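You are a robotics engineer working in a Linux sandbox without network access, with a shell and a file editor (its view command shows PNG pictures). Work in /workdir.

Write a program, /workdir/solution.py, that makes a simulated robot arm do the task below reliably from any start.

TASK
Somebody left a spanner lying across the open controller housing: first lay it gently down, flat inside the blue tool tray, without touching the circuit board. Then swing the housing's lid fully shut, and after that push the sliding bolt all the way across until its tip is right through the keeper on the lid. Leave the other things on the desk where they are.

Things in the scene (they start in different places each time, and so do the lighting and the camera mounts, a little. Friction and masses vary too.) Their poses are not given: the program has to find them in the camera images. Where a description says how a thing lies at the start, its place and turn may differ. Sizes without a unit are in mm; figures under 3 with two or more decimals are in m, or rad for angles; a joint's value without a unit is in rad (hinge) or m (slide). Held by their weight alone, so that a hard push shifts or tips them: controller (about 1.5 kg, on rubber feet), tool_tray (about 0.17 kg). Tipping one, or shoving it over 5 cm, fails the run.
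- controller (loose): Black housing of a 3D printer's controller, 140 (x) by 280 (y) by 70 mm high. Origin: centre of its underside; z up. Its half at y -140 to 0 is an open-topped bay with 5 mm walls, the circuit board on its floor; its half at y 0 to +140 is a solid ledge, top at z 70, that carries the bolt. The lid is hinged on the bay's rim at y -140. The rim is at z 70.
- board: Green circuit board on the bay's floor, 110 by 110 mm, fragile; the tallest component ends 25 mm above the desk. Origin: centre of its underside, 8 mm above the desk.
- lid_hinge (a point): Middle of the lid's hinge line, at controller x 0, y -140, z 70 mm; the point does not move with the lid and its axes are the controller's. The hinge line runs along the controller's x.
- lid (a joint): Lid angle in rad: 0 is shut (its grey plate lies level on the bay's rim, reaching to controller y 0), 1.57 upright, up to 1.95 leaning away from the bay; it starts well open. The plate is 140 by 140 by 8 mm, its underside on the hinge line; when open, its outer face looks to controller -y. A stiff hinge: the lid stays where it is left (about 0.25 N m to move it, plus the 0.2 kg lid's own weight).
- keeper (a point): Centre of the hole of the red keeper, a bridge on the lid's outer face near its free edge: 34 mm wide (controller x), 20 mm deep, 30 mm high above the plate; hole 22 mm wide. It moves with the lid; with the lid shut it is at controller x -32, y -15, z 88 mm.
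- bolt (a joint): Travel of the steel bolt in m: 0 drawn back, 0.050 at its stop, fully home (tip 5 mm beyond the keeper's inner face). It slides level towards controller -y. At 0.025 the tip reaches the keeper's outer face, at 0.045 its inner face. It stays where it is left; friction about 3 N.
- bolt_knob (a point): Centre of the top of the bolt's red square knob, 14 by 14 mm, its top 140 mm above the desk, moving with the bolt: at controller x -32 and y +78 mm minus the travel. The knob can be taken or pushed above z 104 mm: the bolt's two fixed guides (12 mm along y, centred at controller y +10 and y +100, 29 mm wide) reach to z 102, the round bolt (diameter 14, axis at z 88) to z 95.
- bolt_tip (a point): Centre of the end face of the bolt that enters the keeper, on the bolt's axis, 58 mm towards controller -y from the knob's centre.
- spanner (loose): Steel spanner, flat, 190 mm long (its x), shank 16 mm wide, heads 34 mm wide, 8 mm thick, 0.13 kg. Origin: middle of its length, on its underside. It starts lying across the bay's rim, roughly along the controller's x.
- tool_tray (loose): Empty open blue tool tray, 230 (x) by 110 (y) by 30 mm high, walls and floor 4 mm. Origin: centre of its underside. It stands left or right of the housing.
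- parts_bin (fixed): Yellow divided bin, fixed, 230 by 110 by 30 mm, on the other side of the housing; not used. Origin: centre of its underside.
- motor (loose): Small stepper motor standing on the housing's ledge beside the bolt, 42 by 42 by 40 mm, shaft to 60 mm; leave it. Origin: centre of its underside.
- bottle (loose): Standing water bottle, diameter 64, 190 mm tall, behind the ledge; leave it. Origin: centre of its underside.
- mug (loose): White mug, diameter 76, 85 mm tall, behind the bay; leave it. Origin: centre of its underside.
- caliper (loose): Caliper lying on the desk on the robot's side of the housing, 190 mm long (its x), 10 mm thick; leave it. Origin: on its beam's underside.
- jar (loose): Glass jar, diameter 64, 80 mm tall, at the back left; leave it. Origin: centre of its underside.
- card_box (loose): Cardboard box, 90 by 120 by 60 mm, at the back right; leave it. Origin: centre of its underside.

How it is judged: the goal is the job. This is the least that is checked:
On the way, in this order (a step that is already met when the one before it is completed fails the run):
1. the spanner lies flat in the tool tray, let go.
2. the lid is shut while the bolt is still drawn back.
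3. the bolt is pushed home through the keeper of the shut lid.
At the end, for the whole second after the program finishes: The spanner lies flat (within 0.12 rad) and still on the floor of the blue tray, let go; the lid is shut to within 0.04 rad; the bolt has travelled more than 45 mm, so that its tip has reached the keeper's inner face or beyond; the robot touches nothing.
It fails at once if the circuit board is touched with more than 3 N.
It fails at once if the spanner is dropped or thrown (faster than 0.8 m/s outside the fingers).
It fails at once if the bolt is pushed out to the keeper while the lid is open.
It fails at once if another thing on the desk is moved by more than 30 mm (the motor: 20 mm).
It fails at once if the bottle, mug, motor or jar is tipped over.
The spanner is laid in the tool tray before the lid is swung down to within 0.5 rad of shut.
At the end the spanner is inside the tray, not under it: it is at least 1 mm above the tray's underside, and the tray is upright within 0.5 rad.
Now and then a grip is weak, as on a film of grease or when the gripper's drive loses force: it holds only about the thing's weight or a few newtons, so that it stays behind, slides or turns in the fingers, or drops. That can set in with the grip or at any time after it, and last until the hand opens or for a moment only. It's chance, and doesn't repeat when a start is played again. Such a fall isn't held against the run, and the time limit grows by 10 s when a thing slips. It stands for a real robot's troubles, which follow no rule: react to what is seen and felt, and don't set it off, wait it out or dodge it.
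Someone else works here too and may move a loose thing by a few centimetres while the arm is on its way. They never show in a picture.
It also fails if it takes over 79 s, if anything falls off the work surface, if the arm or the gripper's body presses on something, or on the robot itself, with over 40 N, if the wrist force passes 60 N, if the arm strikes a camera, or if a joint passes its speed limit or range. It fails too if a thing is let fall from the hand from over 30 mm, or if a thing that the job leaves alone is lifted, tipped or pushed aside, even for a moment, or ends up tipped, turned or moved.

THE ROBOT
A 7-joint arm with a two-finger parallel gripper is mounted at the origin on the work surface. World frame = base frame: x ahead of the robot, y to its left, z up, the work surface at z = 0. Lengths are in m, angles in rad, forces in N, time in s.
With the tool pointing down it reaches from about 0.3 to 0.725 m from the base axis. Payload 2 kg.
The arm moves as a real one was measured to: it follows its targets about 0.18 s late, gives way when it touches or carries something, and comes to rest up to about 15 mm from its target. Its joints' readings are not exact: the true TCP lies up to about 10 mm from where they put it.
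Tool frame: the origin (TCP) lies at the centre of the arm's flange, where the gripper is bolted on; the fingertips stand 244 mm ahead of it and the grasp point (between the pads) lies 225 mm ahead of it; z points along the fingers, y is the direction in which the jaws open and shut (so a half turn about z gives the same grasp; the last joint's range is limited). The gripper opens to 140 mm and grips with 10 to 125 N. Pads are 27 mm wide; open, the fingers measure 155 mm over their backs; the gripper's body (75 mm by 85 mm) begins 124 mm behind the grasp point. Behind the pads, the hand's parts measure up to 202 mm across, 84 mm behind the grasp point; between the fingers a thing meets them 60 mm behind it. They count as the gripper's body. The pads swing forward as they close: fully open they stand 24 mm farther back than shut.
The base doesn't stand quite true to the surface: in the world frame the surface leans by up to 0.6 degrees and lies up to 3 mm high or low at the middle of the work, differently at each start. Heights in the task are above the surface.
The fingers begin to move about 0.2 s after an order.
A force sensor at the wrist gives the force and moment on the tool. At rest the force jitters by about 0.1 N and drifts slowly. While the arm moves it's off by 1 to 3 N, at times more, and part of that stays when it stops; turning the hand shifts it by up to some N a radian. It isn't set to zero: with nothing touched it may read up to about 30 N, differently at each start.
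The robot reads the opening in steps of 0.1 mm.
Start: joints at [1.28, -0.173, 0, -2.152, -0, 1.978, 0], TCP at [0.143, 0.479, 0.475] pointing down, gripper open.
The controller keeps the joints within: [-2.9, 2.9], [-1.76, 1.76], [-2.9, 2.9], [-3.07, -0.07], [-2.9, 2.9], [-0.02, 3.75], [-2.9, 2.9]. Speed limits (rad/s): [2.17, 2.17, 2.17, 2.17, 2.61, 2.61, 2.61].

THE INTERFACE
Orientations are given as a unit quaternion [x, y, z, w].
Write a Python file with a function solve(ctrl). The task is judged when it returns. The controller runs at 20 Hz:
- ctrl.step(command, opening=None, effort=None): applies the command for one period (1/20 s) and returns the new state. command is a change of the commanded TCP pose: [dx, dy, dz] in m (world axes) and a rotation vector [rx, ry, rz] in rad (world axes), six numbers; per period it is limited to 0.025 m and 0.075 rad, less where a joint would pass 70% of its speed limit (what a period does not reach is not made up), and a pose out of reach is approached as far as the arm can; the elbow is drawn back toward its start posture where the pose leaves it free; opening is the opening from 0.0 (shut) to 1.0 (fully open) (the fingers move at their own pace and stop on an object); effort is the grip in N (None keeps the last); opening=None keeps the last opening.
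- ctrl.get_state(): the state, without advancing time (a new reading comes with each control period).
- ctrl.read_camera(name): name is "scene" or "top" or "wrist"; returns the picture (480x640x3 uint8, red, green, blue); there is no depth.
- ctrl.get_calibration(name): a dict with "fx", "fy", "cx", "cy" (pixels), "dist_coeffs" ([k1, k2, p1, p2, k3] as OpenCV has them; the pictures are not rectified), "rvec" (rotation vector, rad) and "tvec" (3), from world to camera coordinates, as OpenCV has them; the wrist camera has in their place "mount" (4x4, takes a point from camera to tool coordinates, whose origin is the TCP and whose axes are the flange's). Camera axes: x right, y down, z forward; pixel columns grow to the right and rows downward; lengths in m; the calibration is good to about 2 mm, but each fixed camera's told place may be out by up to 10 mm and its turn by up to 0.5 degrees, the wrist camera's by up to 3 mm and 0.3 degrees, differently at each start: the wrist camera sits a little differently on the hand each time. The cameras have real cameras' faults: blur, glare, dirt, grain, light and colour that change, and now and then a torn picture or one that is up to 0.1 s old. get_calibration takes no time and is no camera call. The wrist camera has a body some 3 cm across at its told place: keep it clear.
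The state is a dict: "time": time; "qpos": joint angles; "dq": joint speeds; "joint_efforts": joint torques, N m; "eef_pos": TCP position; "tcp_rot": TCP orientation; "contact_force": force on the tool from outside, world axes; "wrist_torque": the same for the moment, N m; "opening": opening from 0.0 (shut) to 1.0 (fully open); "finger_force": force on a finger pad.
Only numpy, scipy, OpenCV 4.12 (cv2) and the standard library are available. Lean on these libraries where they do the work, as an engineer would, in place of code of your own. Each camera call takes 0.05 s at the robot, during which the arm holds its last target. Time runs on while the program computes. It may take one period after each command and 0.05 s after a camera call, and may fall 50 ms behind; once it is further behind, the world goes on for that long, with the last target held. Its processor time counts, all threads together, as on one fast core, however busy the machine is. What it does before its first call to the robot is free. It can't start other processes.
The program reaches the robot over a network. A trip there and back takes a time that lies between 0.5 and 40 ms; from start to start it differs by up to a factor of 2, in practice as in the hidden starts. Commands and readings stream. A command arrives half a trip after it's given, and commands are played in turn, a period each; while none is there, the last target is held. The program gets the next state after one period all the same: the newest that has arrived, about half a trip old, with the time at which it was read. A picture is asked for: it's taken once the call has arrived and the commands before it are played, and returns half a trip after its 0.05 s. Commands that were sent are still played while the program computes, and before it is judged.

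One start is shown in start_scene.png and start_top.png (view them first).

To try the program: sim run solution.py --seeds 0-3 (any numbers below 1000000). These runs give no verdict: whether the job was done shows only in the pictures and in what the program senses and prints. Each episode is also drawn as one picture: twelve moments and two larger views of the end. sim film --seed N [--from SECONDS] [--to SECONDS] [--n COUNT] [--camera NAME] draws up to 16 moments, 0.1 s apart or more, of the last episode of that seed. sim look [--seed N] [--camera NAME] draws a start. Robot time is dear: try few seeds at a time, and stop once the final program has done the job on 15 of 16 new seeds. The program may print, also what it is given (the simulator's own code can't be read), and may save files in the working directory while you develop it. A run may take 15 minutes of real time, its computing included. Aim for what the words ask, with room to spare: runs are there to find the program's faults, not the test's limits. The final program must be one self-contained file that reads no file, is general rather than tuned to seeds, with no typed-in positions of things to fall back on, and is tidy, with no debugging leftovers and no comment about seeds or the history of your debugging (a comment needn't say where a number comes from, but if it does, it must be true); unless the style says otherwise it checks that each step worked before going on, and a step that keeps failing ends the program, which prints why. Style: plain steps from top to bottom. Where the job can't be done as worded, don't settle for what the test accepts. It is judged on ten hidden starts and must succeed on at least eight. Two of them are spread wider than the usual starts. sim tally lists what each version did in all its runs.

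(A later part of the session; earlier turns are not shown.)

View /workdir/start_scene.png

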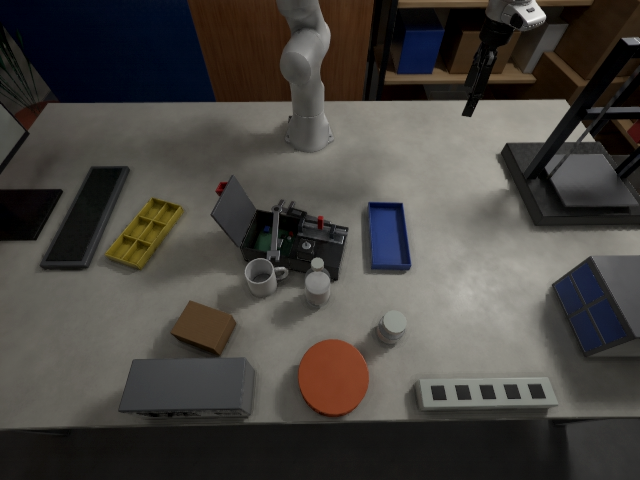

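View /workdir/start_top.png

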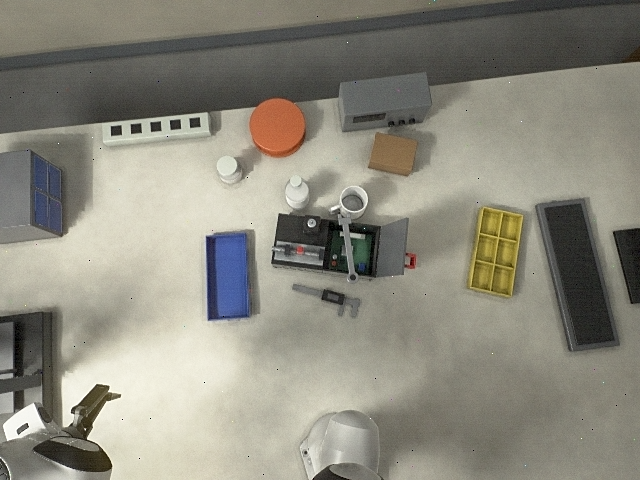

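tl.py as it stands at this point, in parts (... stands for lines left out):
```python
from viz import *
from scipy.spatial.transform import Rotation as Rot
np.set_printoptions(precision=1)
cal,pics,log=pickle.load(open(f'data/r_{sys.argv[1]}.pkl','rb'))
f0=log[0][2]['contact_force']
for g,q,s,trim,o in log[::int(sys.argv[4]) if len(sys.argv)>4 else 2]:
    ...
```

```bash
cd /workdir; python3 tl.py 6 5.5 12 2; echo; python3 tl.py 6 16 19.5 2; echo; python3 tl.py 6 25 30.6 2; echo;  python3 tl.py 6 33 40 2
```

```bash
cd /workdir; cat > tp.py <<'E'
from viz import *
import part_vision as S
cal,pics,log=pickle.load(open(f'data/r_{sys.argv[1]}.pkl','rb'))
sel=list(map(int,sys.argv[2:])) or range(len(pics))
ims=[]
for i in sel:
    im=draw(mkview(S,cal,pics[i]),[],1); cv2.putText(im,'%d t=%.1f'%(i,pics[i][2]['time']),(5,20),0,.7,(0,0,255),2); ims.append(im)
mont(ims,3)
E
python3 tp.py 6 3 4 5 6 7 8 9 10 11 12 13 14
```

View /workdir/m.png

```text
5.52 [ 431.9 -122.5  121.9] e [ 0.5 -1.5 23.3] [-0.4  0.1 -0.4] trim [ 0.1  1.2 -2.4] F [-1.3  0.   1.1] 0.0 0
5.62 [ 431.9 -122.5  117.3] e [-0.2 -1.3 15.2] [-0.4  0.2 -0.4] trim [ 0.   1.2 -3.1] F [-1.6  0.5 -0.2] 0.0 0
5.72 [ 431.9 -122.5  117.3] e [-0.7 -1.2  4.2] [-0.5  0.4 -0.4] trim [ 0.1  1.2 -3.5] F [-1.7  0.1 -1.5] 0.0 0
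5.82 [ 431.9 -122.5  117.3] e [-0.8 -1.2 -2.1] [-0.5  0.6 -0.4] trim [ 0.2  1.4 -3.6] F [-1.4  0.1 -1.2] 0.0 0
5.92 [ 431.9 -122.5  117.3] e [-0.  -1.1 -3.6] [-0.4  0.6 -0.3] trim [ 0.4  1.7 -2.9] F [-1.3  0.1 -0.7] 0.0 0
6.14 [ 431.9 -121.9  115.5] e [ 0.8 -2.2 -1.2] [-0.2  0.3 -0.2] trim [ 0.3  2.  -1.9] F [-1.4  0.1  0.1] 0.0 0
6.24 [ 431.8 -120.2  110.2] e [ 0.9 -4.1  4.3] [-0.2  0.3 -0.3] trim [ 0.1  2.4 -1.1] F [-1.5 -0.1  0.1] 0.0 0
6.34 [ 431.7 -118.2  104.2] e [ 1.5 -4.9 10.1] [-0.2  0.2 -0.4] trim [-0.2  2.9 -0.7] F [-1.6 -0.1  0.1] 0.0 0
6.44 [ 431.6 -116.5   98.7] e [ 1.9 -4.1 13.7] [-0.2  0.1 -0.4] trim [-0.5  3.3 -1.3] F [-0.6  0.1  0.5] 0.0 0
6.54 [ 431.5 -115.2   94.6] e [ 1.2 -2.1 13.1] [-0.1 -0.1 -0.3] trim [-0.9  3.5 -2.7] F [-1.3  0.6  0.5] 0.0 0
6.64 [ 431.5 -115.    94.1] e [-0.3  0.3  6.6] [-0.  -0.1 -0.1] trim [-1.1  3.3 -4.1] F [-1.5  0.1  0.2] 0.0 0
6.74 [ 431.5 -115.    94.1] e [-1.7  1.3 -0.1] [-0.  0. -0.] trim [-0.9  3.  -4.9] F [-1.4 -0.3 -0.1] 0.0 0
6.84 [ 431.5 -115.    94.1] e [-1.9  0.8 -3.7] [-0.1  0.2 -0. ] trim [-0.4  2.6 -4.6] F [-1.2  0.4 -1. ] 0.0 0
6.94 [ 431.5 -115.    94.1] e [-1.8  0.3 -4.4] [-0.1  0.2 -0.1] trim [ 0.1  2.4 -3.4] F [-1.   0.4  0.4] 0.0 0
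7.04 [ 431.5 -115.    94.1] e [-1.7 -0.1 -4.2] [-0.1  0.1 -0.1] trim [ 0.6  2.4 -2.2] F [-1.1  0.1 -0.1] 0.0 0
7.14 [ 431.5 -115.    94.1] e [-1.7 -0.1 -4.1] [-0.   0.1 -0.1] trim [ 1.1  2.4 -1.1] F [-1.1 -0.1  0.2] 0.0 0
7.24 [ 431.5 -115.    93.1] e [-1.5  0.1 -2.9] [-0.   0.1 -0. ] trim [ 1.6  2.4 -0.5] F [-1.2 -0.1 -0.2] 0.0 0
7.34 [ 431.5 -115.    91.2] e [-1.   0.4 -0.7] [-0.  0. -0.] trim [ 2.   2.4 -0.5] F [-1.3  0.2 -0. ] 0.0 0
7.44 [ 431.5 -115.    89.3] e [-0.5  0.6  1.4] [-0. -0. -0.] trim [ 2.2  2.2 -0.5] F [-1.5  0.   0.4] 0.0 0
7.54 [ 431.5 -115.    87.3] e [-0.1  0.5  3.5] [ 0.  -0.1 -0. ] trim [ 2.3  2.1 -0.5] F [-1.5 -0.   0.1] 0.0 0
7.64 [ 431.5 -115.    85.4] e [0.1 0.1 5.5] [ 0.  -0.2 -0. ] trim [ 2.3  2.  -0.5] F [-1.3 -0.1  0.3] 0.0 0
7.74 [ 431.5 -115.    83.4] e [ 0.2 -0.2  6.8] [ 0.  -0.2 -0. ] trim [ 2.3  2.  -0.5] F [-1.2 -0.2  0.7] 0.0 0
7.84 [ 431.5 -115.    81.5] e [ 0.3 -0.2  7.4] [-0.  -0.1 -0. ] trim [ 2.2  2.  -0.5] F [-1.5  0.4  0.4] 0.0 0
7.94 [ 431.5 -115.    79.5] e [ 0.5 -0.   7.5] [-0. -0.  0.] trim [ 2.1  2.1 -0.5] F [-0.9 -0.2  0.5] 0.0 0
8.04 [ 431.5 -115.    77.6] e [0.8 0.  7.4] [-0.  0.  0.] trim [ 2.   2.1 -0.5] F [-1.5 -0.1  0.1] 0.0 0
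8.14 [ 431.5 -115.    75.7] e [ 1.2 -0.1  7.4] [-0.  0.  0.] trim [ 1.7  2.  -0.5] F [-1.   0.2  0.4] 0.0 0
8.24 [ 431.5 -115.    83.2] e [ 1.7 -0.4 -0.6] [-0. -0. -0.] trim [ 1.3  2.1 -0.5] F [-2.5  0.5  3.8] -0.0 2
8.34 [ 431.5 -115.    87.2] e [ 1.8 -0.5 -4.6] [-0.  -0.1 -0. ] trim [ 0.8  2.2 -0.5] F [-1.3  0.3  1.7] -0.0 1
8.44 [ 431.5 -115.    90.4] e [ 1.9 -0.5 -7.7] [-0.  -0.1  0. ] trim [ 0.3  2.3 -0.5] F [-1.7  0.4  0.5] -0.0 0
8.54 [ 431.5 -115.    90.4] e [ 2.1 -0.6 -7.3] [-0.1 -0.1  0. ] trim [-0.2  2.4  0.5] F [-1.4  0.3 -0.3] -0.0 0
8.64 [ 431.5 -115.    90.4] e [ 2.4 -1.  -5.8] [-0.1 -0.2 -0. ] trim [-0.8  2.6  2.2] F [-1.4  0.  -0. ] -0.0 0
8.74 [ 431.5 -115.    90.4] e [ 1.7 -0.9 -3.3] [-0.1 -0.2 -0. ] trim [-1.4  2.9  3.7] F [-1.  -0.2 -0.3] 18.2 0
8.84 [ 431.5 -115.    90.4] e [ 0.8 -0.7 -0.6] [-0.1 -0.2 -0. ] trim [-1.8  3.1  4.4] F [-1.2 -0.3  0.5] 39.5 0
8.94 [ 431.5 -115.    90.4] e [ 0.4 -0.4  1. ] [-0.1 -0.2 -0. ] trim [-2.   3.3  4.4] F [-1.6 -0.1  0.2] 40.0 0
9.04 [ 431.5 -115.    89. ] e [ 0.4 -0.2  2.6] [-0.1 -0.2 -0. ] trim [-2.1  3.4  4.1] F [-1.2 -0.  -0.1] 40.0 0
9.14 [ 431.5 -115.    86.1] e [0.4 0.  5.5] [-0.1 -0.2 -0. ] trim [-2.2  3.4  3.8] F [-1.1  0.1 -0.1] 40.0 0
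9.24 [ 431.5 -115.    83.2] e [0.5 0.  8.5] [-0.  -0.2 -0. ] trim [-2.3  3.4  3.3] F [-1.2  0.1  0. ] 40.0 0
9.34 [ 431.5 -115.    80.2] e [ 0.1  0.1 10.8] [-0.  -0.2 -0. ] trim [-2.5  3.4  1.9] F [-1.4 -0.2  0.5] 40.0 0
9.44 [ 431.5 -115.    77.3] e [-1.2  0.3 11.1] [ 0.1  0.1 -0. ] trim [-2.4  3.3  0.1] F [-1.5  0.   0.7] 40.0 0
9.54 [ 431.5 -115.    74.4] e [-2.   0.6  9.5] [0.1 0.4 0. ] trim [-2.   3.2 -1.7] F [-1.2  0.4  0.4] 40.0 0
9.64 [ 431.5 -115.    72.9] e [-1.4  0.5  5.3] [0.1 0.4 0. ] trim [-1.4  3.1 -3. ] F [-1.3 -0.3 -0.1] 40.0 0
9.74 [ 431.5 -115.    72.9] e [-0.5  0.3  0.3] [0.1 0.3 0. ] trim [-1.1  2.9 -3.5] F [-0.9 -0.1  0.2] 40.0 0
9.84 [ 431.5 -115.    72.9] e [-0.3  0.1 -2.3] [0.1 0.3 0. ] trim [-1.   2.8 -3.3] F [-1.2 -0.1 -0.1] 40.0 0
9.94 [ 431.5 -115.    72.9] e [-0.2 -0.1 -2.4] [ 0.   0.3 -0. ] trim [-0.9  2.8 -2.7] F [-1.4  0.1 -0.3] 40.0 0
10.04 [ 431.5 -115.    72.9] e [-0.2 -0.2 -2.4] [ 0.   0.3 -0. ] trim [-0.9  2.9 -2. ] F [-1.1 -0.3  0.1] 40.0 0
10.14 [ 431.5 -115.    72.9] e [-0.1 -0.2 -2.4] [ 0.1  0.3 -0. ] trim [-0.8  2.9 -1.3] F [-1.2 -0.2  0. ] 40.0 0
10.24 [ 431.5 -115.    72.9] e [ 0.  -0.1 -2.3] [ 0.1  0.3 -0. ] trim [-0.8  3.  -0.7] F [-1.2 -0.   0.2] 40.0 0
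10.34 [ 431.5 -115.    72.9] e [ 0.2 -0.1 -2.3] [0.  0.2 0. ] trim [-0.8  3.  -0. ] F [-1. -0. -0.] 40.0 0
10.44 [ 431.5 -115.    72.9] e [ 0.3 -0.1 -2.2] [0.  0.2 0. ] trim [-0.9  3.   0.6] F [-1.  -0.1  0.4] 40.0 0
10.54 [ 431.5 -115.    72.9] e [ 0.5 -0.2 -2. ] [0.  0.2 0. ] trim [-1.   3.   1.2] F [-1.3 -0.1 -0.1] 40.0 0
10.64 [ 431.5 -115.    72.9] e [ 0.7 -0.3 -1.5] [ 0.   0.1 -0. ] trim [-1.2  3.1  1.7] F [-1.1 -0.2 -0.1] 34.1 0
10.74 [ 431.5 -115.    72.9] e [ 1.3 -0.2 -0.6] [ 0. -0. -0.] trim [-1.4  3.2  2.1] F [-0.1 -0.4 -0.7] 12.7 51
10.84 [ 431.5 -115.    72.9] e [ 1.5 -0.2 -0.2] [ 0.  -0.1 -0. ] trim [-1.8  3.3  2.2] F [-1.1 -0.  -1.2] 12.7 51
10.94 [ 431.5 -115.    72.9] e [ 1.1 -0.2 -0.4] [ 0. -0. -0.] trim [-2.2  3.3  2.3] F [-1.   0.2 -1. ] 12.7 51
11.04 [ 431.5 -115.    73.4] e [ 0.7 -0.2 -1.1] [ 0.  0. -0.] trim [-2.5  3.4  2.4] F [-1.  -0.1 -0.4] 12.7 51
11.14 [ 431.5 -115.    77.1] e [ 0.7 -0.2 -4.9] [0. 0. 0.] trim [-2.6  3.4  2.6] F [-0.8  0.2 -0.7] 12.7 51
11.24 [ 431.5 -115.    81.6] e [ 0.9 -0.3 -9. ] [-0. -0.  0.] trim [-2.8  3.4  2.8] F [-1.2  0.3 -1.7] 12.7 51
11.34 [ 431.5 -115.    85.5] e [  1.7  -0.5 -11.3] [-0.1 -0.2 -0. ] trim [-3.1  3.5  3.6] F [-1.1  0.5 -1.6] 12.7 51
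11.44 [ 431.5 -115.    87.9] e [  1.6  -0.5 -10.2] [-0.1 -0.3 -0. ] trim [-3.6  3.6  5.1] F [-1.  -0.7 -1.9] 12.7 51
11.54 [ 431.5 -115.    90.6] e [-0.  -0.  -7.8] [-0.  -0.3 -0.1] trim [-3.9  3.7  6.6] F [-1.7 -0.2 -1.1] 12.7 51
11.64 [ 431.5 -115.    99.8] e [ -1.6   0.6 -11.6] [-0.  -0.3 -0.2] trim [-3.5  3.4  6.8] F [-1.2 -0.4 -1.1] 12.7 51
11.74 [ 431.5 -115.   112.7] e [ -2.5   1.  -19.3] [-0.  -0.3 -0.3] trim [-2.9  2.9  6. ] F [-1.  -0.2 -1.4] 12.7 51
11.84 [ 431.5 -115.   130.5] e [ -2.6   1.3 -30.6] [ 0.  -0.2 -0.6] trim [-2.4  2.4  5.1] F [-1.5 -0.4 -1.3] 12.7 51
11.94 [ 431.5 -115.   152.9] e [ -2.    1.4 -42.5] [ 0.  -0.1 -0.9] trim [-1.9  2.   4.3] F [-0.9 -0.4 -2.1] 12.7 51

16.22 [ 560.8 -461.7   67.2] e [ 2.2 -2.1 -1. ] [-0.1 -0.1 -0.1] trim [ 1.3 -5.5  2.3] F [-1.3 -0.4 -1.2] 12.7 51
16.32 [ 560.6 -461.    61. ] e [ 2.2 -3.   5.2] [-0.1 -0.1 -0.2] trim [ 0.8 -4.8  2.7] F [-1.1  0.  -1.2] 12.7 51
16.42 [ 560.3 -460.3   55. ] e [ 2.9 -3.1 11. ] [-0.  -0.1 -0.3] trim [ 0.3 -4.2  2.9] F [-1.1 -0.2 -1. ] 12.7 51
16.52 [ 560.2 -459.8   50.8] e [ 3.5 -2.  13.8] [ 0.1 -0.1 -0.2] trim [-0.3 -3.6  2.1] F [-1.3 -0.2 -0.5] 12.7 51
16.62 [ 560.2 -459.8   50.8] e [2.3 0.1 9.2] [ 0.3  0.2 -0.1] trim [-1.  -3.3  0.4] F [-0.5  0.1 -0.6] 12.7 51
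16.72 [ 560.2 -459.8   50.8] e [0.9 1.3 2.7] [ 0.4  0.4 -0. ] trim [-1.4 -3.3 -1.3] F [-1.1  0.3 -1.3] 12.7 51
16.82 [ 560.2 -459.8   50.8] e [ 0.2  0.7 -2.8] [ 0.3  0.4 -0.1] trim [-1.6 -3.6 -1.6] F [-1.3  0.3 -2.2] 12.7 51
16.92 [ 560.2 -459.8   50.8] e [ 0.2 -0.4 -4.9] [ 0.2  0.3 -0.1] trim [-1.6 -3.7 -0.6] F [-0.9 -0.2 -1.7] 12.7 51
17.02 [ 560.2 -459.8   50.8] e [ 0.9 -1.3 -4.2] [ 0.1  0.1 -0.1] trim [-1.7 -3.5  0.8] F [-1.  -0.3 -1.4] 12.7 51
17.12 [ 560.2 -459.8   50.8] e [ 1.5 -1.5 -2.6] [ 0.  0. -0.] trim [-2.  -3.1  1.9] F [-1.  -0.1 -1.5] 12.7 51
17.22 [ 560.2 -459.8   50.8] e [ 2.4 -1.5 -0.9] [-0.  -0.1  0. ] trim [-2.5 -2.7  2.5] F [-1.1  0.1 -1.4] 12.7 51
17.32 [ 560.2 -459.8   50.8] e [ 2.9 -1.5  0.1] [-0.1 -0.2  0.1] trim [-3.2 -2.3  2.6] F [-0.9 -0.1 -1.2] 12.7 51
17.42 [ 560.2 -459.8   45.9] e [ 2.7 -1.5  4.8] [-0.1 -0.1  0.1] trim [-4.  -1.9  2.6] F [-1.  -0.1 -1.2] 12.7 51
17.52 [ 560.2 -459.8   41.1] e [ 1.3 -0.9  8.2] [ 0.  -0.   0.1] trim [-4.6 -1.5  2.6] F [-0.5 -0.2 -1.1] 12.7 51
17.62 [ 560.2 -459.8   36.3] e [-0.7  0.2 10.2] [0.2 0.2 0.1] trim [-4.8 -1.3  2.2] F [-1.3  0.1 -1.4] 12.7 51
17.72 [ 560.2 -459.8   31.4] e [-1.9  1.  11.3] [0.2 0.2 0.1] trim [-4.4 -1.4  1.3] F [-0.8  0.5 -1.2] 12.7 51
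17.82 [ 560.2 -459.8   26.6] e [-2.   1.5 11.4] [0.1 0.1 0.1] trim [-3.9 -1.7  0.1] F [-1.1  0.  -1.4] 12.7 51
17.92 [ 560.2 -459.8   21.8] e [-1.6  1.7 10.2] [0.1 0.  0.2] trim [-3.3 -2.1 -0.9] F [-0.6  0.2 -1. ] 12.7 51
18.02 [ 560.2 -459.8   19.8] e [-1.3  1.7  5.6] [0.1 0.1 0.2] trim [-2.9 -2.6 -0.9] F [-0.9  0.1 -1.4] 12.7 51
18.12 [ 560.2 -459.8   17.9] e [-1.4  1.7  2.4] [0.1 0.1 0.2] trim [-2.5 -3.  -0.9] F [-0.4 -0.3 -1.5] 12.7 51
18.22 [ 560.2 -459.8   15.9] e [-1.5  1.3  1.6] [0.1 0.1 0.2] trim [-2.1 -3.5 -0.9] F [-0.9 -0.2 -1.1] 12.7 51
18.32 [ 560.2 -459.8   14. ] e [-1.3  0.7  2.5] [0.1 0.1 0.2] trim [-1.7 -3.8 -0.9] F [-0.9 -0.1 -1.4] 12.7 51
18.42 [ 560.2 -459.8   12. ] e [-0.9  0.4  3.6] [ 0.  -0.   0.2] trim [-1.4 -3.9 -0.9] F [-1.2 -0.2 -1. ] 12.7 51
18.52 [ 560.2 -459.8   10.1] e [-0.7  0.5  4.3] [ 0.  -0.   0.2] trim [-1.1 -4.1 -0.9] F [-1.1 -0.  -0.8] 12.7 51
18.62 [ 560.2 -459.8    8.2] e [-0.6  0.7  4.5] [0.1 0.  0.3] trim [-1.  -4.2 -0.9] F [-0.8  0.2 -1.2] 12.7 51
18.72 [ 560.2 -459.8    6.2] e [-0.5  0.8  4.4] [0.1 0.  0.3] trim [-0.8 -4.4 -0.9] F [-0.9 -0.4 -1.2] 12.7 51
18.82 [ 560.2 -459.8    9.6] e [-0.2  0.5  0.2] [ 0.  -0.   0.3] trim [-0.7 -4.6 -0.9] F [-1.6  0.4  1.7] 12.7 53
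18.92 [ 560.2 -459.8    9.6] e [-0.2  0.4  0.1] [ 0.  -0.   0.3] trim [-0.6 -4.8 -0.9] F [-1.3  0.1  1.4] 12.7 53
19.02 [ 560.2 -459.8    9.6] e [-0.2  0.4  0.1] [ 0.  -0.1  0.3] trim [-0.5 -4.9 -1. ] F [-0.9 -0.3 -0.4] 18.7 0
19.12 [ 560.2 -459.8    9.6] e [-0.3  0.2  0.1] [ 0.  -0.1  0.3] trim [-0.5 -5.  -1. ] F [-1.1 -0.3 -0.4] 39.5 0
19.22 [ 560.2 -459.8    9.6] e [-0.4 -0.   0.1] [-0.  -0.1  0.3] trim [-0.4 -5.  -1. ] F [-1.  -0.4 -0. ] 40.0 0
19.32 [ 560.2 -459.8   13.4] e [-0.4 -0.1 -3.7] [-0.  -0.1  0.3] trim [-0.3 -4.9 -1.1] F [-0.7 -0.3 -0.1] 40.0 0
19.42 [ 560.2 -459.8   24. ] e [ -0.3   0.1 -14.3] [ 0.  -0.1  0.3] trim [-0.2 -4.5 -1. ] F [-0.8 -0.3 -0.3] 40.0 0

25.08 [ 436.6 -237.2  246. ] e [10.  27.9 19.6] [ 0.4 -0.4 -1.4] trim [-2.7  6.4 -2. ] F [-0.4  0.9  1.1] 59.3 0
25.18 [ 435.3 -242.8  238.9] e [ 8.2 15.9 17.8] [ 0.6 -0.3 -1.4] trim [-2.4  5.1 -1.9] F [-0.9 -0.2 -0.1] 34.3 0
25.28 [ 435.2 -243.4  233.5] e [ 5.9  2.4 14.1] [ 0.7 -0.2 -1.4] trim [-2.1  4.1 -1.8] F [-1.3 -1.1  0.3] 9.3 0
25.38 [ 435.2 -243.4  233.5] e [ 5.  -5.1  5.9] [ 0.8 -0.1 -1.3] trim [-2.2  3.6 -1.8] F [-2.  -0.6 -0.6] 0.0 0
25.48 [ 435.2 -243.4  233.5] e [ 5.3 -6.8  0.8] [ 0.8  0.1 -1. ] trim [-2.9  4.4 -2.3] F [-0.9 -0.2 -0.6] 0.0 0
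25.58 [ 435.2 -243.4  233.5] e [ 5.1 -6.7 -1.3] [ 0.7  0.2 -0.6] trim [-4.1  5.9 -2.3] F [-1.2  0.1 -0.1] 0.0 0
25.68 [ 435.2 -243.4  233.5] e [ 5.1 -5.8 -2.2] [ 0.5  0.3 -0.3] trim [-5.5  7.7 -1.8] F [-0.8 -0.2 -0.2] 0.0 0
25.78 [ 435.2 -243.4  233.5] e [ 4.7 -4.  -1.9] [ 0.4  0.3 -0.1] trim [-6.9  9.2 -1.2] F [-1.2  0.3 -0.2] 0.0 0
25.88 [ 435.2 -243.4  233.5] e [ 3.7 -2.2 -0.6] [0.3 0.2 0.1] trim [-8.1 10.2 -0.8] F [-1.   0.5 -0.3] 0.0 0
25.98 [ 435.2 -243.4  233.5] e [ 2.4 -1.3  0.9] [0.2 0.1 0.1] trim [-9.1 10.7 -0.7] F [-1.3  0.2  0.2] 0.0 0
26.08 [ 435.2 -243.4  233.5] e [ 1.4 -0.9  1.6] [ 0.2 -0.   0.1] trim [-9.7 11.1 -1. ] F [-1.   0.1  0.4] 0.0 0
26.18 [ 435.2 -243.4  226. ] e [ 1.  -0.7  8.5] [ 0.1 -0.1  0.1] trim [-9.6 10.9 -1.3] F [-1.2  0.1  0.2] 0.0 0
26.28 [ 435.2 -243.4  218.5] e [ 0.9 -0.7 13.5] [ 0.1 -0.1  0.1] trim [-9.5 10.6 -1.4] F [-1.  -0.2  0.5] 0.0 0
26.38 [ 435.2 -243.4  211. ] e [ 0.4 -0.4 16.3] [ 0.1 -0.2  0.1] trim [-9.3 10.4 -2.1] F [-1.6  0.2  0.4] 0.0 0
26.48 [ 435.2 -243.4  203.5] e [-0.3 -0.  17.2] [ 0.  -0.2  0.1] trim [-9.1 10.1 -3.2] F [-1.4  0.6  0.1] 0.0 0
26.58 [ 435.2 -243.4  196. ] e [-0.7  0.2 16. ] [ 0.  -0.2  0.1] trim [-8.7  9.8 -4.4] F [-1.4  0.5 -0.1] 0.0 0
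26.68 [ 435.2 -243.4  188.5] e [-0.6  0.1 13.8] [ 0.  -0.1  0.1] trim [-8.2  9.4 -5.2] F [-1.6  0.3  0.4] 0.0 0
26.78 [ 435.2 -243.4  181.1] e [-0.1 -0.3 12. ] [ 0.1 -0.   0.1] trim [-7.8  9.1 -5.5] F [-1.4  0.3  0.1] 0.0 0
26.88 [ 436.  -239.7  177.3] e [-0.3 -4.4  7.5] [0.1 0.  0.1] trim [-7.5  8.8 -5.4] F [-1.5  0.4  0.1] 0.0 0
26.98 [ 437.7 -232.2  177.3] e [ -1.6 -11.9   1. ] [0.1 0.1 0.1] trim [-7.4  8.6 -5.2] F [-1.3 -0.  -0.2] 0.0 0
27.08 [ 439.5 -224.8  177.2] e [ -3.2 -17.   -2.5] [0.1 0.2 0.4] trim [-7.2  8.8 -5. ] F [-2.  -0.3  0. ] 0.0 0
27.18 [ 441.2 -217.3  177.2] e [ -3.3 -19.7  -3.7] [0.1 0.3 0.9] trim [-6.8 10.  -4.2] F [-2.2 -0.4 -0.2] 0.0 0
27.28 [ 442.8 -210.3  177.2] e [ -1.2 -19.3  -3.8] [0.  0.3 1.1] trim [-6.4 11.5 -3.2] F [-1.9 -0.5 -0. ] 0.0 0
27.38 [ 444.4 -203.4  177.2] e [  0.9 -17.5  -3.2] [-0.1  0.3  1.1] trim [-6.6 12.9 -2.2] F [-2.9 -0.8  1. ] -0.0 1
27.48 [ 446.  -196.5  176.3] e [  0.6 -16.9  -1.5] [-0.2  0.3  0.8] trim [-7.1 14.  -1.5] F [-1.  -1.8 -1. ] -0.0 1
27.58 [ 447.6 -189.6  175.4] e [  0.1 -17.3   0.1] [-0.3  0.2  0.6] trim [-7.6 15.1 -0.9] F [-0.9 -1.6 -0.8] -0.0 1
27.68 [ 449.2 -182.9  173.5] e [ -0.3 -17.6   2.1] [-0.4  0.2  0.5] trim [-7.9 16.3 -0.6] F [-0.6 -2.5 -0.1] -0.0 1
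27.78 [ 450.7 -176.2  171.7] e [ -0.3 -17.6   3.5] [-0.5  0.1  0.5] trim [-8.2 17.6 -0.6] F [-1.5 -2.5  0.6] -0.0 1
27.88 [ 452.2 -169.7  169. ] e [ -0.3 -17.4   5.4] [-0.6  0.1  0.5] trim [-8.4 18.9 -0.8] F [-0.8 -2.7  0.9] -0.0 1
27.98 [ 453.7 -163.3  166.3] e [ -0.1 -16.9   6.8] [-0.6  0.1  0.5] trim [-8.6 20.1 -1.3] F [-0.6 -2.4  1.6] -0.0 1
28.08 [ 455.1 -157.3  162.7] e [  0.2 -15.8   8.3] [-0.7  0.   0.5] trim [-8.8 21.2 -1.9] F [-0.2 -1.6  2.6] -0.0 1
28.18 [ 456.4 -151.3  159.1] e [  0.5 -14.3   9.2] [-0.7 -0.   0.5] trim [-9.1 22.  -2.7] F [-0.7 -1.1  2.9] -0.0 1
28.28 [ 457.7 -145.8  154.7] e [  0.9 -12.3  10.1] [-0.5 -0.1  0.4] trim [-9.5 22.5 -3.5] F [ 0.2 -1.9  2.4] -0.0 1
28.38 [ 459.  -140.2  150.4] e [  0.4 -11.2  10.4] [-0.4 -0.2  0.4] trim [-9.9 22.7 -4.3] F [-0.  -1.9  2.2] -0.0 1
28.48 [ 460.1 -135.3  145.3] e [ -0.9 -10.4  11. ] [-0.4 -0.2  0.3] trim [-10.   22.7  -5.1] F [ 0.3 -1.2  2.1] -0.0 1
28.58 [ 461.2 -130.4  140.3] e [ -2.1 -10.1  11.7] [-0.4 -0.2  0.3] trim [-9.9 22.7 -5.8] F [ 0.1 -1.5  2.1] -0.0 1
28.68 [ 462.2 -126.2  134.6] e [-2.5 -9.2 12.7] [-0.3 -0.2  0.3] trim [-9.4 22.7 -6.7] F [-0.4 -0.5  2.1] -0.0 1
28.78 [ 463.1 -122.   128.9] e [-2.2 -7.9 12.8] [-0.2 -0.2  0.3] trim [-8.9 22.5 -7.5] F [0.3 0.  3.2] -0.0 1
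28.88 [ 463.9 -118.6  122.7] e [-1.6 -5.9 12.5] [-0.1 -0.1  0.3] trim [-8.5 22.2 -8.3] F [-0.1 -0.2  3.3] 0.0 1
28.98 [ 464.7 -115.1  116.5] e [-1.4 -4.7 11.6] [0.  0.  0.3] trim [-8.2 21.5 -8.7] F [-0.9  0.8  2.5] 0.0 1
29.08 [ 465.3 -112.5  109.9] e [-1.2 -3.6 10.9] [0.1 0.1 0.3] trim [-7.9 20.7 -9. ] F [-0.7  0.3  1.9] 0.0 1
29.18 [ 465.9 -109.8  103.3] e [-1.2 -3.4 10.5] [0.2 0.2 0.2] trim [-7.6 20.  -8.9] F [-1.6  1.1  2.3] 0.0 1
29.28 [ 466.3 -108.1   96.4] e [-1.  -2.8 10.8] [0.2 0.2 0.2] trim [-7.3 19.3 -8.8] F [-1.4  1.   1.8] 0.0 1
29.38 [ 466.7 -106.3   89.5] e [-0.9 -2.2 11.2] [0.2 0.1 0.1] trim [-7.  18.6 -8.7] F [-1.5  0.9  1.8] 0.0 1
29.48 [ 466.7 -106.2   87. ] e [-0.4 -0.5  6.9] [0.3 0.1 0.1] trim [-6.7 18.  -8.4] F [-1.7  0.4  1.4] 0.0 1
29.58 [ 466.7 -106.1   84.6] e [-0.2  0.5  3.4] [0.3 0.1 0.1] trim [-6.5 17.3 -8.2] F [-0.9  0.   0.8] 0.0 1
29.68 [ 466.7 -106.    82.2] e [-0.   0.9  1.9] [0.4 0.2 0. ] trim [-6.2 16.6 -7.9] F [-1.3  0.3  0.8] 0.0 1
29.78 [ 466.8 -105.9   79.7] e [0.1 1.  2.6] [0.4 0.2 0. ] trim [-6.2 16.3 -7.9] F [-5.4  1.   6.9] -0.0 3
29.88 [ 466.8 -105.8   77.3] e [0.1 0.9 5.1] [ 0.4  0.2 -0.1] trim [-6.3 16.  -8. ] F [-5.1  0.6  7.8] -0.0 4
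29.98 [ 466.7 -106.    85.8] e [ 0.1  1.1 -3.5] [ 0.4  0.2 -0.1] trim [-6.3 15.6 -7.9] F [-4.7  0.1  8.4] 0.0 4
30.08 [ 466.7 -106.    95. ] e [  0.1   1.1 -12.6] [ 0.4  0.1 -0.1] trim [-5.8 14.3 -7.3] F [-4.5  0.2  5.3] 0.0 3
30.18 [ 466.7 -106.   103.9] e [  0.3   1.1 -21.2] [ 0.4  0.1 -0.1] trim [-5.4 13.  -6.5] F [-1.6  0.3 -0.5] 0.0 0
30.28 [ 466.7 -106.   111.4] e [  1.4   0.8 -26.6] [ 0.4 -0.1 -0.1] trim [-5.1 11.9 -4.3] F [-1.4  0.1 -0.7] 0.0 0
30.38 [ 466.7 -106.   113.3] e [  2.7  -0.1 -21.6] [ 0.3 -0.3 -0.2] trim [-5.  10.9 -1.2] F [-1.2  0.6 -0.5] 0.0 0
30.48 [ 466.7 -106.   122.5] e [  3.4  -1.  -20. ] [ 0.2 -0.4 -0.2] trim [-5.  10.   1.1] F [-0.7  0.2  0.1] 0.0 0
30.58 [ 466.7 -106.   135.1] e [  3.6  -1.7 -21.6] [ 0.1 -0.5 -0.3] trim [-4.7  8.8  1.6] F [-0.7  0.   0.8] 0.0 0

33.07 [452.5  15.9 189.5] e [  0.6 -30.5  20.5] [-0.1 -0.1  0.2] trim [-5.8 11.3 -0.6] F [-1.7 -0.4  0.6] 109.3 0
33.17 [451.8  30.5 179.7] e [  1.3 -35.7  24. ] [-0.2 -0.1  0.4] trim [-4.8  9.8 -0.7] F [-2.  -0.   0.7] 84.3 0
33.27 [451.2  42.2 171.8] e [  2.  -34.9  22.6] [-0.3 -0.1  0.7] trim [-4.   8.6 -0.9] F [ 0.  -0.5  0.9] 59.3 0
33.37 [450.8  50.5 166.3] e [  2.5 -29.7  17.7] [-0.4  0.   1. ] trim [-3.4  7.7 -1.1] F [-1.7  0.5 -0.3] 34.3 0
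33.47 [450.7  51.3 165.7] e [  2.4 -19.3   9.1] [-0.5  0.2  1.3] trim [-2.9  7.  -1.2] F [-0.8  1.3 -0.4] 9.3 0
33.57 [450.7  51.3 165.7] e [  2.4 -12.4   3.1] [-0.5  0.3  1.4] trim [-2.7  7.1 -1.4] F [-1.9  1.6 -0.7] 0.0 0
33.67 [450.7  51.3 165.7] e [  2.8 -10.2   0.8] [-0.5  0.4  1.3] trim [-2.9  8.4 -1.7] F [-1.1  0.4 -0.2] 0.0 0
33.77 [450.7  51.3 165.7] e [ 3.3 -9.1  0.6] [-0.5  0.3  1. ] trim [-3.7 11.1 -1.8] F [-0.7 -0.1 -0.1] 0.0 0
33.87 [450.7  51.3 165.7] e [ 3.6 -6.5  0.5] [-0.4  0.2  0.5] trim [-4.6 13.5 -2. ] F [-1.2  0.1  0.1] 0.0 0
33.97 [450.7  51.3 165.7] e [ 3.1 -3.3 -0.1] [-0.3  0.2  0.4] trim [-5.6 15.1 -2.1] F [-1.  -0.2  0. ] 0.0 0
34.07 [450.7  51.3 165.7] e [ 2.4 -1.4 -0.8] [-0.2  0.2  0.4] trim [-6.5 15.9 -2. ] F [-1.2 -0.   0.1] 0.0 0
34.17 [450.7  51.3 162.8] e [ 2.  -1.1  1.6] [-0.2  0.3  0.3] trim [-7.  16.1 -1.8] F [-1.2  0.2 -0.1] 0.0 0
34.27 [450.7  51.3 156.9] e [ 2.1 -2.   7. ] [-0.1  0.2  0.2] trim [-7.4 16.2 -1.4] F [-1.5  0.   0.5] 0.0 0
34.37 [450.6  51.3 151.1] e [ 2.2 -2.6 10.9] [-0.   0.1  0.1] trim [-7.9 16.5 -1.2] F [-1.3 -0.5  0.7] 0.0 0
34.47 [450.6  51.2 145.2] e [ 1.4 -2.4 13. ] [ 0.  -0.   0.1] trim [-8.3 17.  -1.9] F [-1.3 -0.4  0.5] 0.0 0
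34.57 [450.6  51.2 139.4] e [-0.2 -1.4 13.4] [ 0.1 -0.2  0.1] trim [-8.4 17.3 -3. ] F [-1.5 -0.1  1. ] 0.0 0
34.67 [450.5  51.1 133.5] e [-1.6 -0.3 12.4] [ 0.1 -0.2  0.2] trim [-8.1 17.3 -4.1] F [-2.1 -0.2  0.2] 0.0 0
34.77 [450.5  51.1 127.6] e [-2.   0.3 10.9] [ 0.2 -0.2  0.1] trim [-7.5 17.1 -4.9] F [-1.8 -0.5  0.1] 0.0 0
34.87 [450.5  51.1 124.7] e [-1.4  0.4  6.9] [ 0.3 -0.1  0. ] trim [-6.9 16.8 -5.3] F [-1.3 -0.3 -0.6] 0.0 0
34.97 [450.5  51.1 124.7] e [-0.5  0.2  0.8] [ 0.4  0.  -0. ] trim [-6.5 16.5 -5.4] F [-1.3 -0.4  0.2] 0.0 0
35.07 [450.5  51.1 124.7] e [ 0.1  0.2 -2.6] [ 0.5  0.2 -0.1] trim [-6.3 16.2 -5.3] F [-0.9 -0.1 -0.2] 0.0 0
35.17 [450.5  51.1 124.7] e [ 0.2  0.8 -3.4] [ 0.5  0.2 -0.1] trim [-6.3 16.  -4.4] F [-1.7 -0.   0.4] 0.0 0
35.27 [450.5  51.1 124.7] e [ 0.2  1.7 -3.4] [ 0.5  0.2 -0.1] trim [-6.4 15.7 -3.5] F [-1.4  0.   0.2] 0.0 0
35.37 [450.5  51.1 124.7] e [ 0.1  2.5 -3.3] [ 0.5  0.2 -0.1] trim [-6.4 15.2 -2.5] F [-1.5  0.2  0.2] 0.0 0
35.47 [450.1  49.4 124.7] e [ 0.5  4.4 -3.3] [ 0.5  0.2 -0.1] trim [-6.4 14.4 -1.6] F [-1.7  0.1  0.5] 0.0 0
35.57 [449.3  46.  124.8] e [ 1.4  6.7 -3.3] [ 0.4  0.2 -0.1] trim [-6.4 13.7 -0.7] F [-1.6  0.4  0.1] 0.0 0
35.67 [448.5  42.6 124.8] e [ 2.6  7.5 -2.9] [ 0.3  0.1 -0.2] trim [-6.6 13.2  0.2] F [-0.9  0.5  0.4] 0.0 0
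35.77 [447.8  39.2 124.8] e [ 4.2  7.4 -2. ] [ 0.2 -0.  -0.4] trim [-7.1 12.5  0.9] F [-1.5  0.5  0.5] 0.0 0
35.87 [447.   35.7 124.8] e [ 5.9  6.9 -0.7] [ 0.1 -0.2 -0.7] trim [-8.  11.9  1.4] F [-1.3  0.5  0.3] 0.0 0
35.97 [446.3  32.3 124.9] e [ 6.3  8.2 -0.5] [ 0.1 -0.2 -0.9] trim [-9.3 11.3  1.5] F [ 0.5  2.6 -1.5] -0.0 1
36.07 [445.5  28.9 124.9] e [ 6.6 10.6 -0.4] [ 0.2 -0.2 -1.1] trim [-10.8  10.3   1.6] F [ 1.4  3.3 -1.7] -0.0 2
36.17 [444.7  25.5 124.9] e [ 6.7 11.2 -0.3] [ 0.2 -0.2 -1. ] trim [-12.3   8.6   1.7] F [ 1.3  3.4 -2.2] -0.0 2
36.27 [444.   22.1 124.9] e [ 6.2  9.6 -0.3] [ 0.2 -0.2 -0.8] trim [-13.8   7.    1.8] F [ 1.2  3.  -1.5] -0.0 2
36.37 [443.2  18.7 125. ] e [ 5.4  7.6 -0.2] [ 0.1 -0.3 -0.6] trim [-15.1   5.9   1.9] F [ 1.5  1.9 -1.2] -0.0 2
36.47 [442.4  15.3 125. ] e [4.6 6.7 0.1] [ 0.1 -0.3 -0.4] trim [-16.2   5.3   1.9] F [ 1.2  2.1 -1.1] -0.0 2
36.57 [441.7  11.8 125. ] e [4.  7.  0.4] [ 0.1 -0.3 -0.3] trim [-17.    4.9   1.8] F [ 1.6  2.8 -1.3] -0.0 2
36.67 [440.9   8.4 125. ] e [3.7 7.8 0.6] [ 0.1 -0.3 -0.2] trim [-17.8   4.3   1.7] F [ 1.6  2.7 -0.6] -0.0 2
36.77 [440.1   5.  125.1] e [3.8 8.1 0.6] [ 0.1 -0.3 -0.1] trim [-18.5   3.5   1.5] F [ 2.2  3.1 -0.7] -0.0 2
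36.87 [439.4   1.6 125.1] e [3.8 7.9 0.6] [ 0.1 -0.3 -0.1] trim [-19.2   2.7   1.3] F [0.8 2.9 0.3] -0.0 2
36.97 [438.6  -1.8 125.1] e [3.5 7.1 0.6] [ 0.1 -0.3 -0.1] trim [-19.8   2.    1.1] F [0.7 3.4 0.6] -0.0 2
37.07 [437.8  -5.2 125.1] e [3.3 6.1 0.5] [ 0.1 -0.3 -0.1] trim [-20.4   1.5   1. ] F [0.7 2.9 0.1] -0.0 2
37.17 [437.3  -7.6 125.2] e [2.9 4.4 0.5] [ 0.  -0.3 -0.1] trim [-20.9   1.4   0.8] F [ 1.3  3.5 -0.2] -0.0 3
37.27 [437.   -9.1 125.2] e [2.4 4.5 0.5] [ 0.1 -0.3 -0. ] trim [-21.3   1.5   0.7] F [0.8 3.7 0.1] -0.0 2
37.37 [436.6 -10.5 125.2] e [2.5 5.5 0.5] [ 0.1 -0.3  0.1] trim [-21.7   1.6   0.5] F [ 2.   5.6 -0.1] -0.0 3
37.47 [436.3 -12.  125.2] e [2.7 6.8 0.5] [ 0.1 -0.3  0.1] trim [-22.    1.6   0.4] F [1.4 5.  0.4] -0.0 3
37.57 [436.  -13.4 125.2] e [2.8 7.8 0.5] [ 0.1 -0.2  0.1] trim [-22.3   1.7   0.2] F [1.6 5.6 0.1] -0.0 3
37.67 [435.7 -14.8 125.2] e [2.5 8.2 0.4] [ 0.1 -0.2  0. ] trim [-22.5   1.8   0.1] F [1.5 5.4 0.4] -0.0 3
37.77 [435.4 -16.3 125.2] e [2.2 8.5 0.4] [ 0.1 -0.1  0. ] trim [-22.7   1.8  -0.1] F [1.2 5.2 0.5] -0.0 3
37.87 [435.  -17.7 125.2] e [1.9 8.6 0.4] [ 0.1 -0.   0. ] trim [-22.8   1.8  -0.2] F [0.9 5.4 0.6] -0.0 3
37.97 [434.7 -19.1 125.3] e [1.7 8.9 0.4] [ 0.1 -0.   0. ] trim [-22.7   1.8  -0.3] F [0.8 5.8 0.9] -0.0 3
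38.07 [434.4 -20.6 125.3] e [1.5 9.1 0.4] [0.1 0.  0. ] trim [-22.6   1.8  -0.4] F [0.6 6.  0.8] -0.0 3
38.17 [434.1 -22.  125.3] e [1.4 9.5 0.4] [0.1 0.  0. ] trim [-22.5   1.8  -0.6] F [0.8 6.  1.2] -0.0 3
38.27 [433.7 -23.5 125.3] e [1.3 9.8 0.3] [0.1 0.  0. ] trim [-22.3   1.7  -0.7] F [0.8 6.  1.3] -0.0 3
38.37 [433.4 -24.9 125.3] e [ 1.3 10.1  0.3] [ 0.1  0.1 -0. ] trim [-22.    1.7  -0.8] F [0.3 5.7 1.8] -0.0 3
38.47 [433.1 -26.3 125.3] e [ 1.3 10.4  0.3] [ 0.1  0.1 -0. ] trim [-21.8   1.6  -0.9] F [-0.   6.3  1.7] -0.0 3
38.57 [432.8 -27.8 125.3] e [ 1.3 10.6  0.3] [ 0.1  0.1 -0. ] trim [-21.5   1.5  -1. ] F [0.3 6.2 1.7] -0.0 3
38.67 [432.5 -29.2 125.3] e [ 1.4 10.8  0.3] [ 0.1  0.1 -0. ] trim [-21.2   1.5  -1.1] F [-0.1  6.6  2.1] -0.0 3
38.77 [432.1 -30.6 125.3] e [ 1.4 11.1  0.3] [ 0.1  0.1 -0. ] trim [-20.9   1.4  -1.2] F [-0.2  6.6  2.5] -0.0 3
38.87 [431.8 -32.1 125.4] e [ 1.5 11.3  0.3] [ 0.1  0.1 -0. ] trim [-20.6   1.3  -1.3] F [-0.3  6.6  1.7] -0.0 3
38.97 [431.5 -33.5 125.4] e [ 1.6 11.5  0.3] [ 0.1  0.1 -0. ] trim [-20.4   1.3  -1.4] F [-0.4  6.4  2.4] -0.0 3
39.07 [431.4 -33.8 125.4] e [ 1.4 10.3  0.3] [ 0.1  0.1 -0. ] trim [-20.4  -0.1  -1.5] F [-0.6  6.7  2.3] -0.0 3
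39.17 [432.4 -29.2 125.3] e [0.1 3.7 0.3] [0.1 0.1 0. ] trim [-20.5  -2.5  -1.6] F [-0.6  7.8  2.3] -0.0 3
39.27 [433.9 -22.8 125.3] e [-2.  -6.5  0.4] [ 0.1  0.1 -0. ] trim [-20.2  -4.3  -1.6] F [-1.1  5.6  2.5] -0.0 3
39.37 [435.7 -14.7 125.2] e [ -3.9 -15.7   0.4] [ 0.1  0.1 -0.1] trim [-19.2  -4.3  -1.6] F [-0.8  4.3  2.5] -0.0 2
39.47 [437.5  -6.7 125.2] e [ -5.7 -23.1   0.5] [-0.1  0.1  0.2] trim [-17.9  -2.9  -1.6] F [-1.4  0.1  0.3] -0.0 0
39.57 [439.   -0.2 125.1] e [ -7.2 -26.4   0.3] [-0.3  0.1  0.8] trim [-16.2  -0.2  -1.6] F [-1.4 -0.7  0.1] -0.0 0
39.67 [440.    4.3 125.1] e [ -7.8 -23.9   0.4] [-0.5  0.1  1.3] trim [-14.3   3.2  -1.5] F [-1.1 -0.3  0.2] -0.0 0
39.77 [440.1   4.8 126.1] e [ -7.7 -15.   -0.7] [-0.8  0.1  1.4] trim [-12.3   6.3  -1.5] F [-0.8  0.7  0.9] -0.0 0
39.87 [440.1   4.8 135.3] e [ -7.7  -7.5 -10.2] [-0.9  0.2  1.3] trim [-10.2   7.7  -1.5] F [-2.   0.6  0.5] -0.0 0
39.97 [440.1   4.8 147.8] e [ -6.2  -4.9 -21.5] [-1.   0.   1.2] trim [-8.2  7.4 -1.2] F [-1.5  0.7 -0.7] -0.0 0
```

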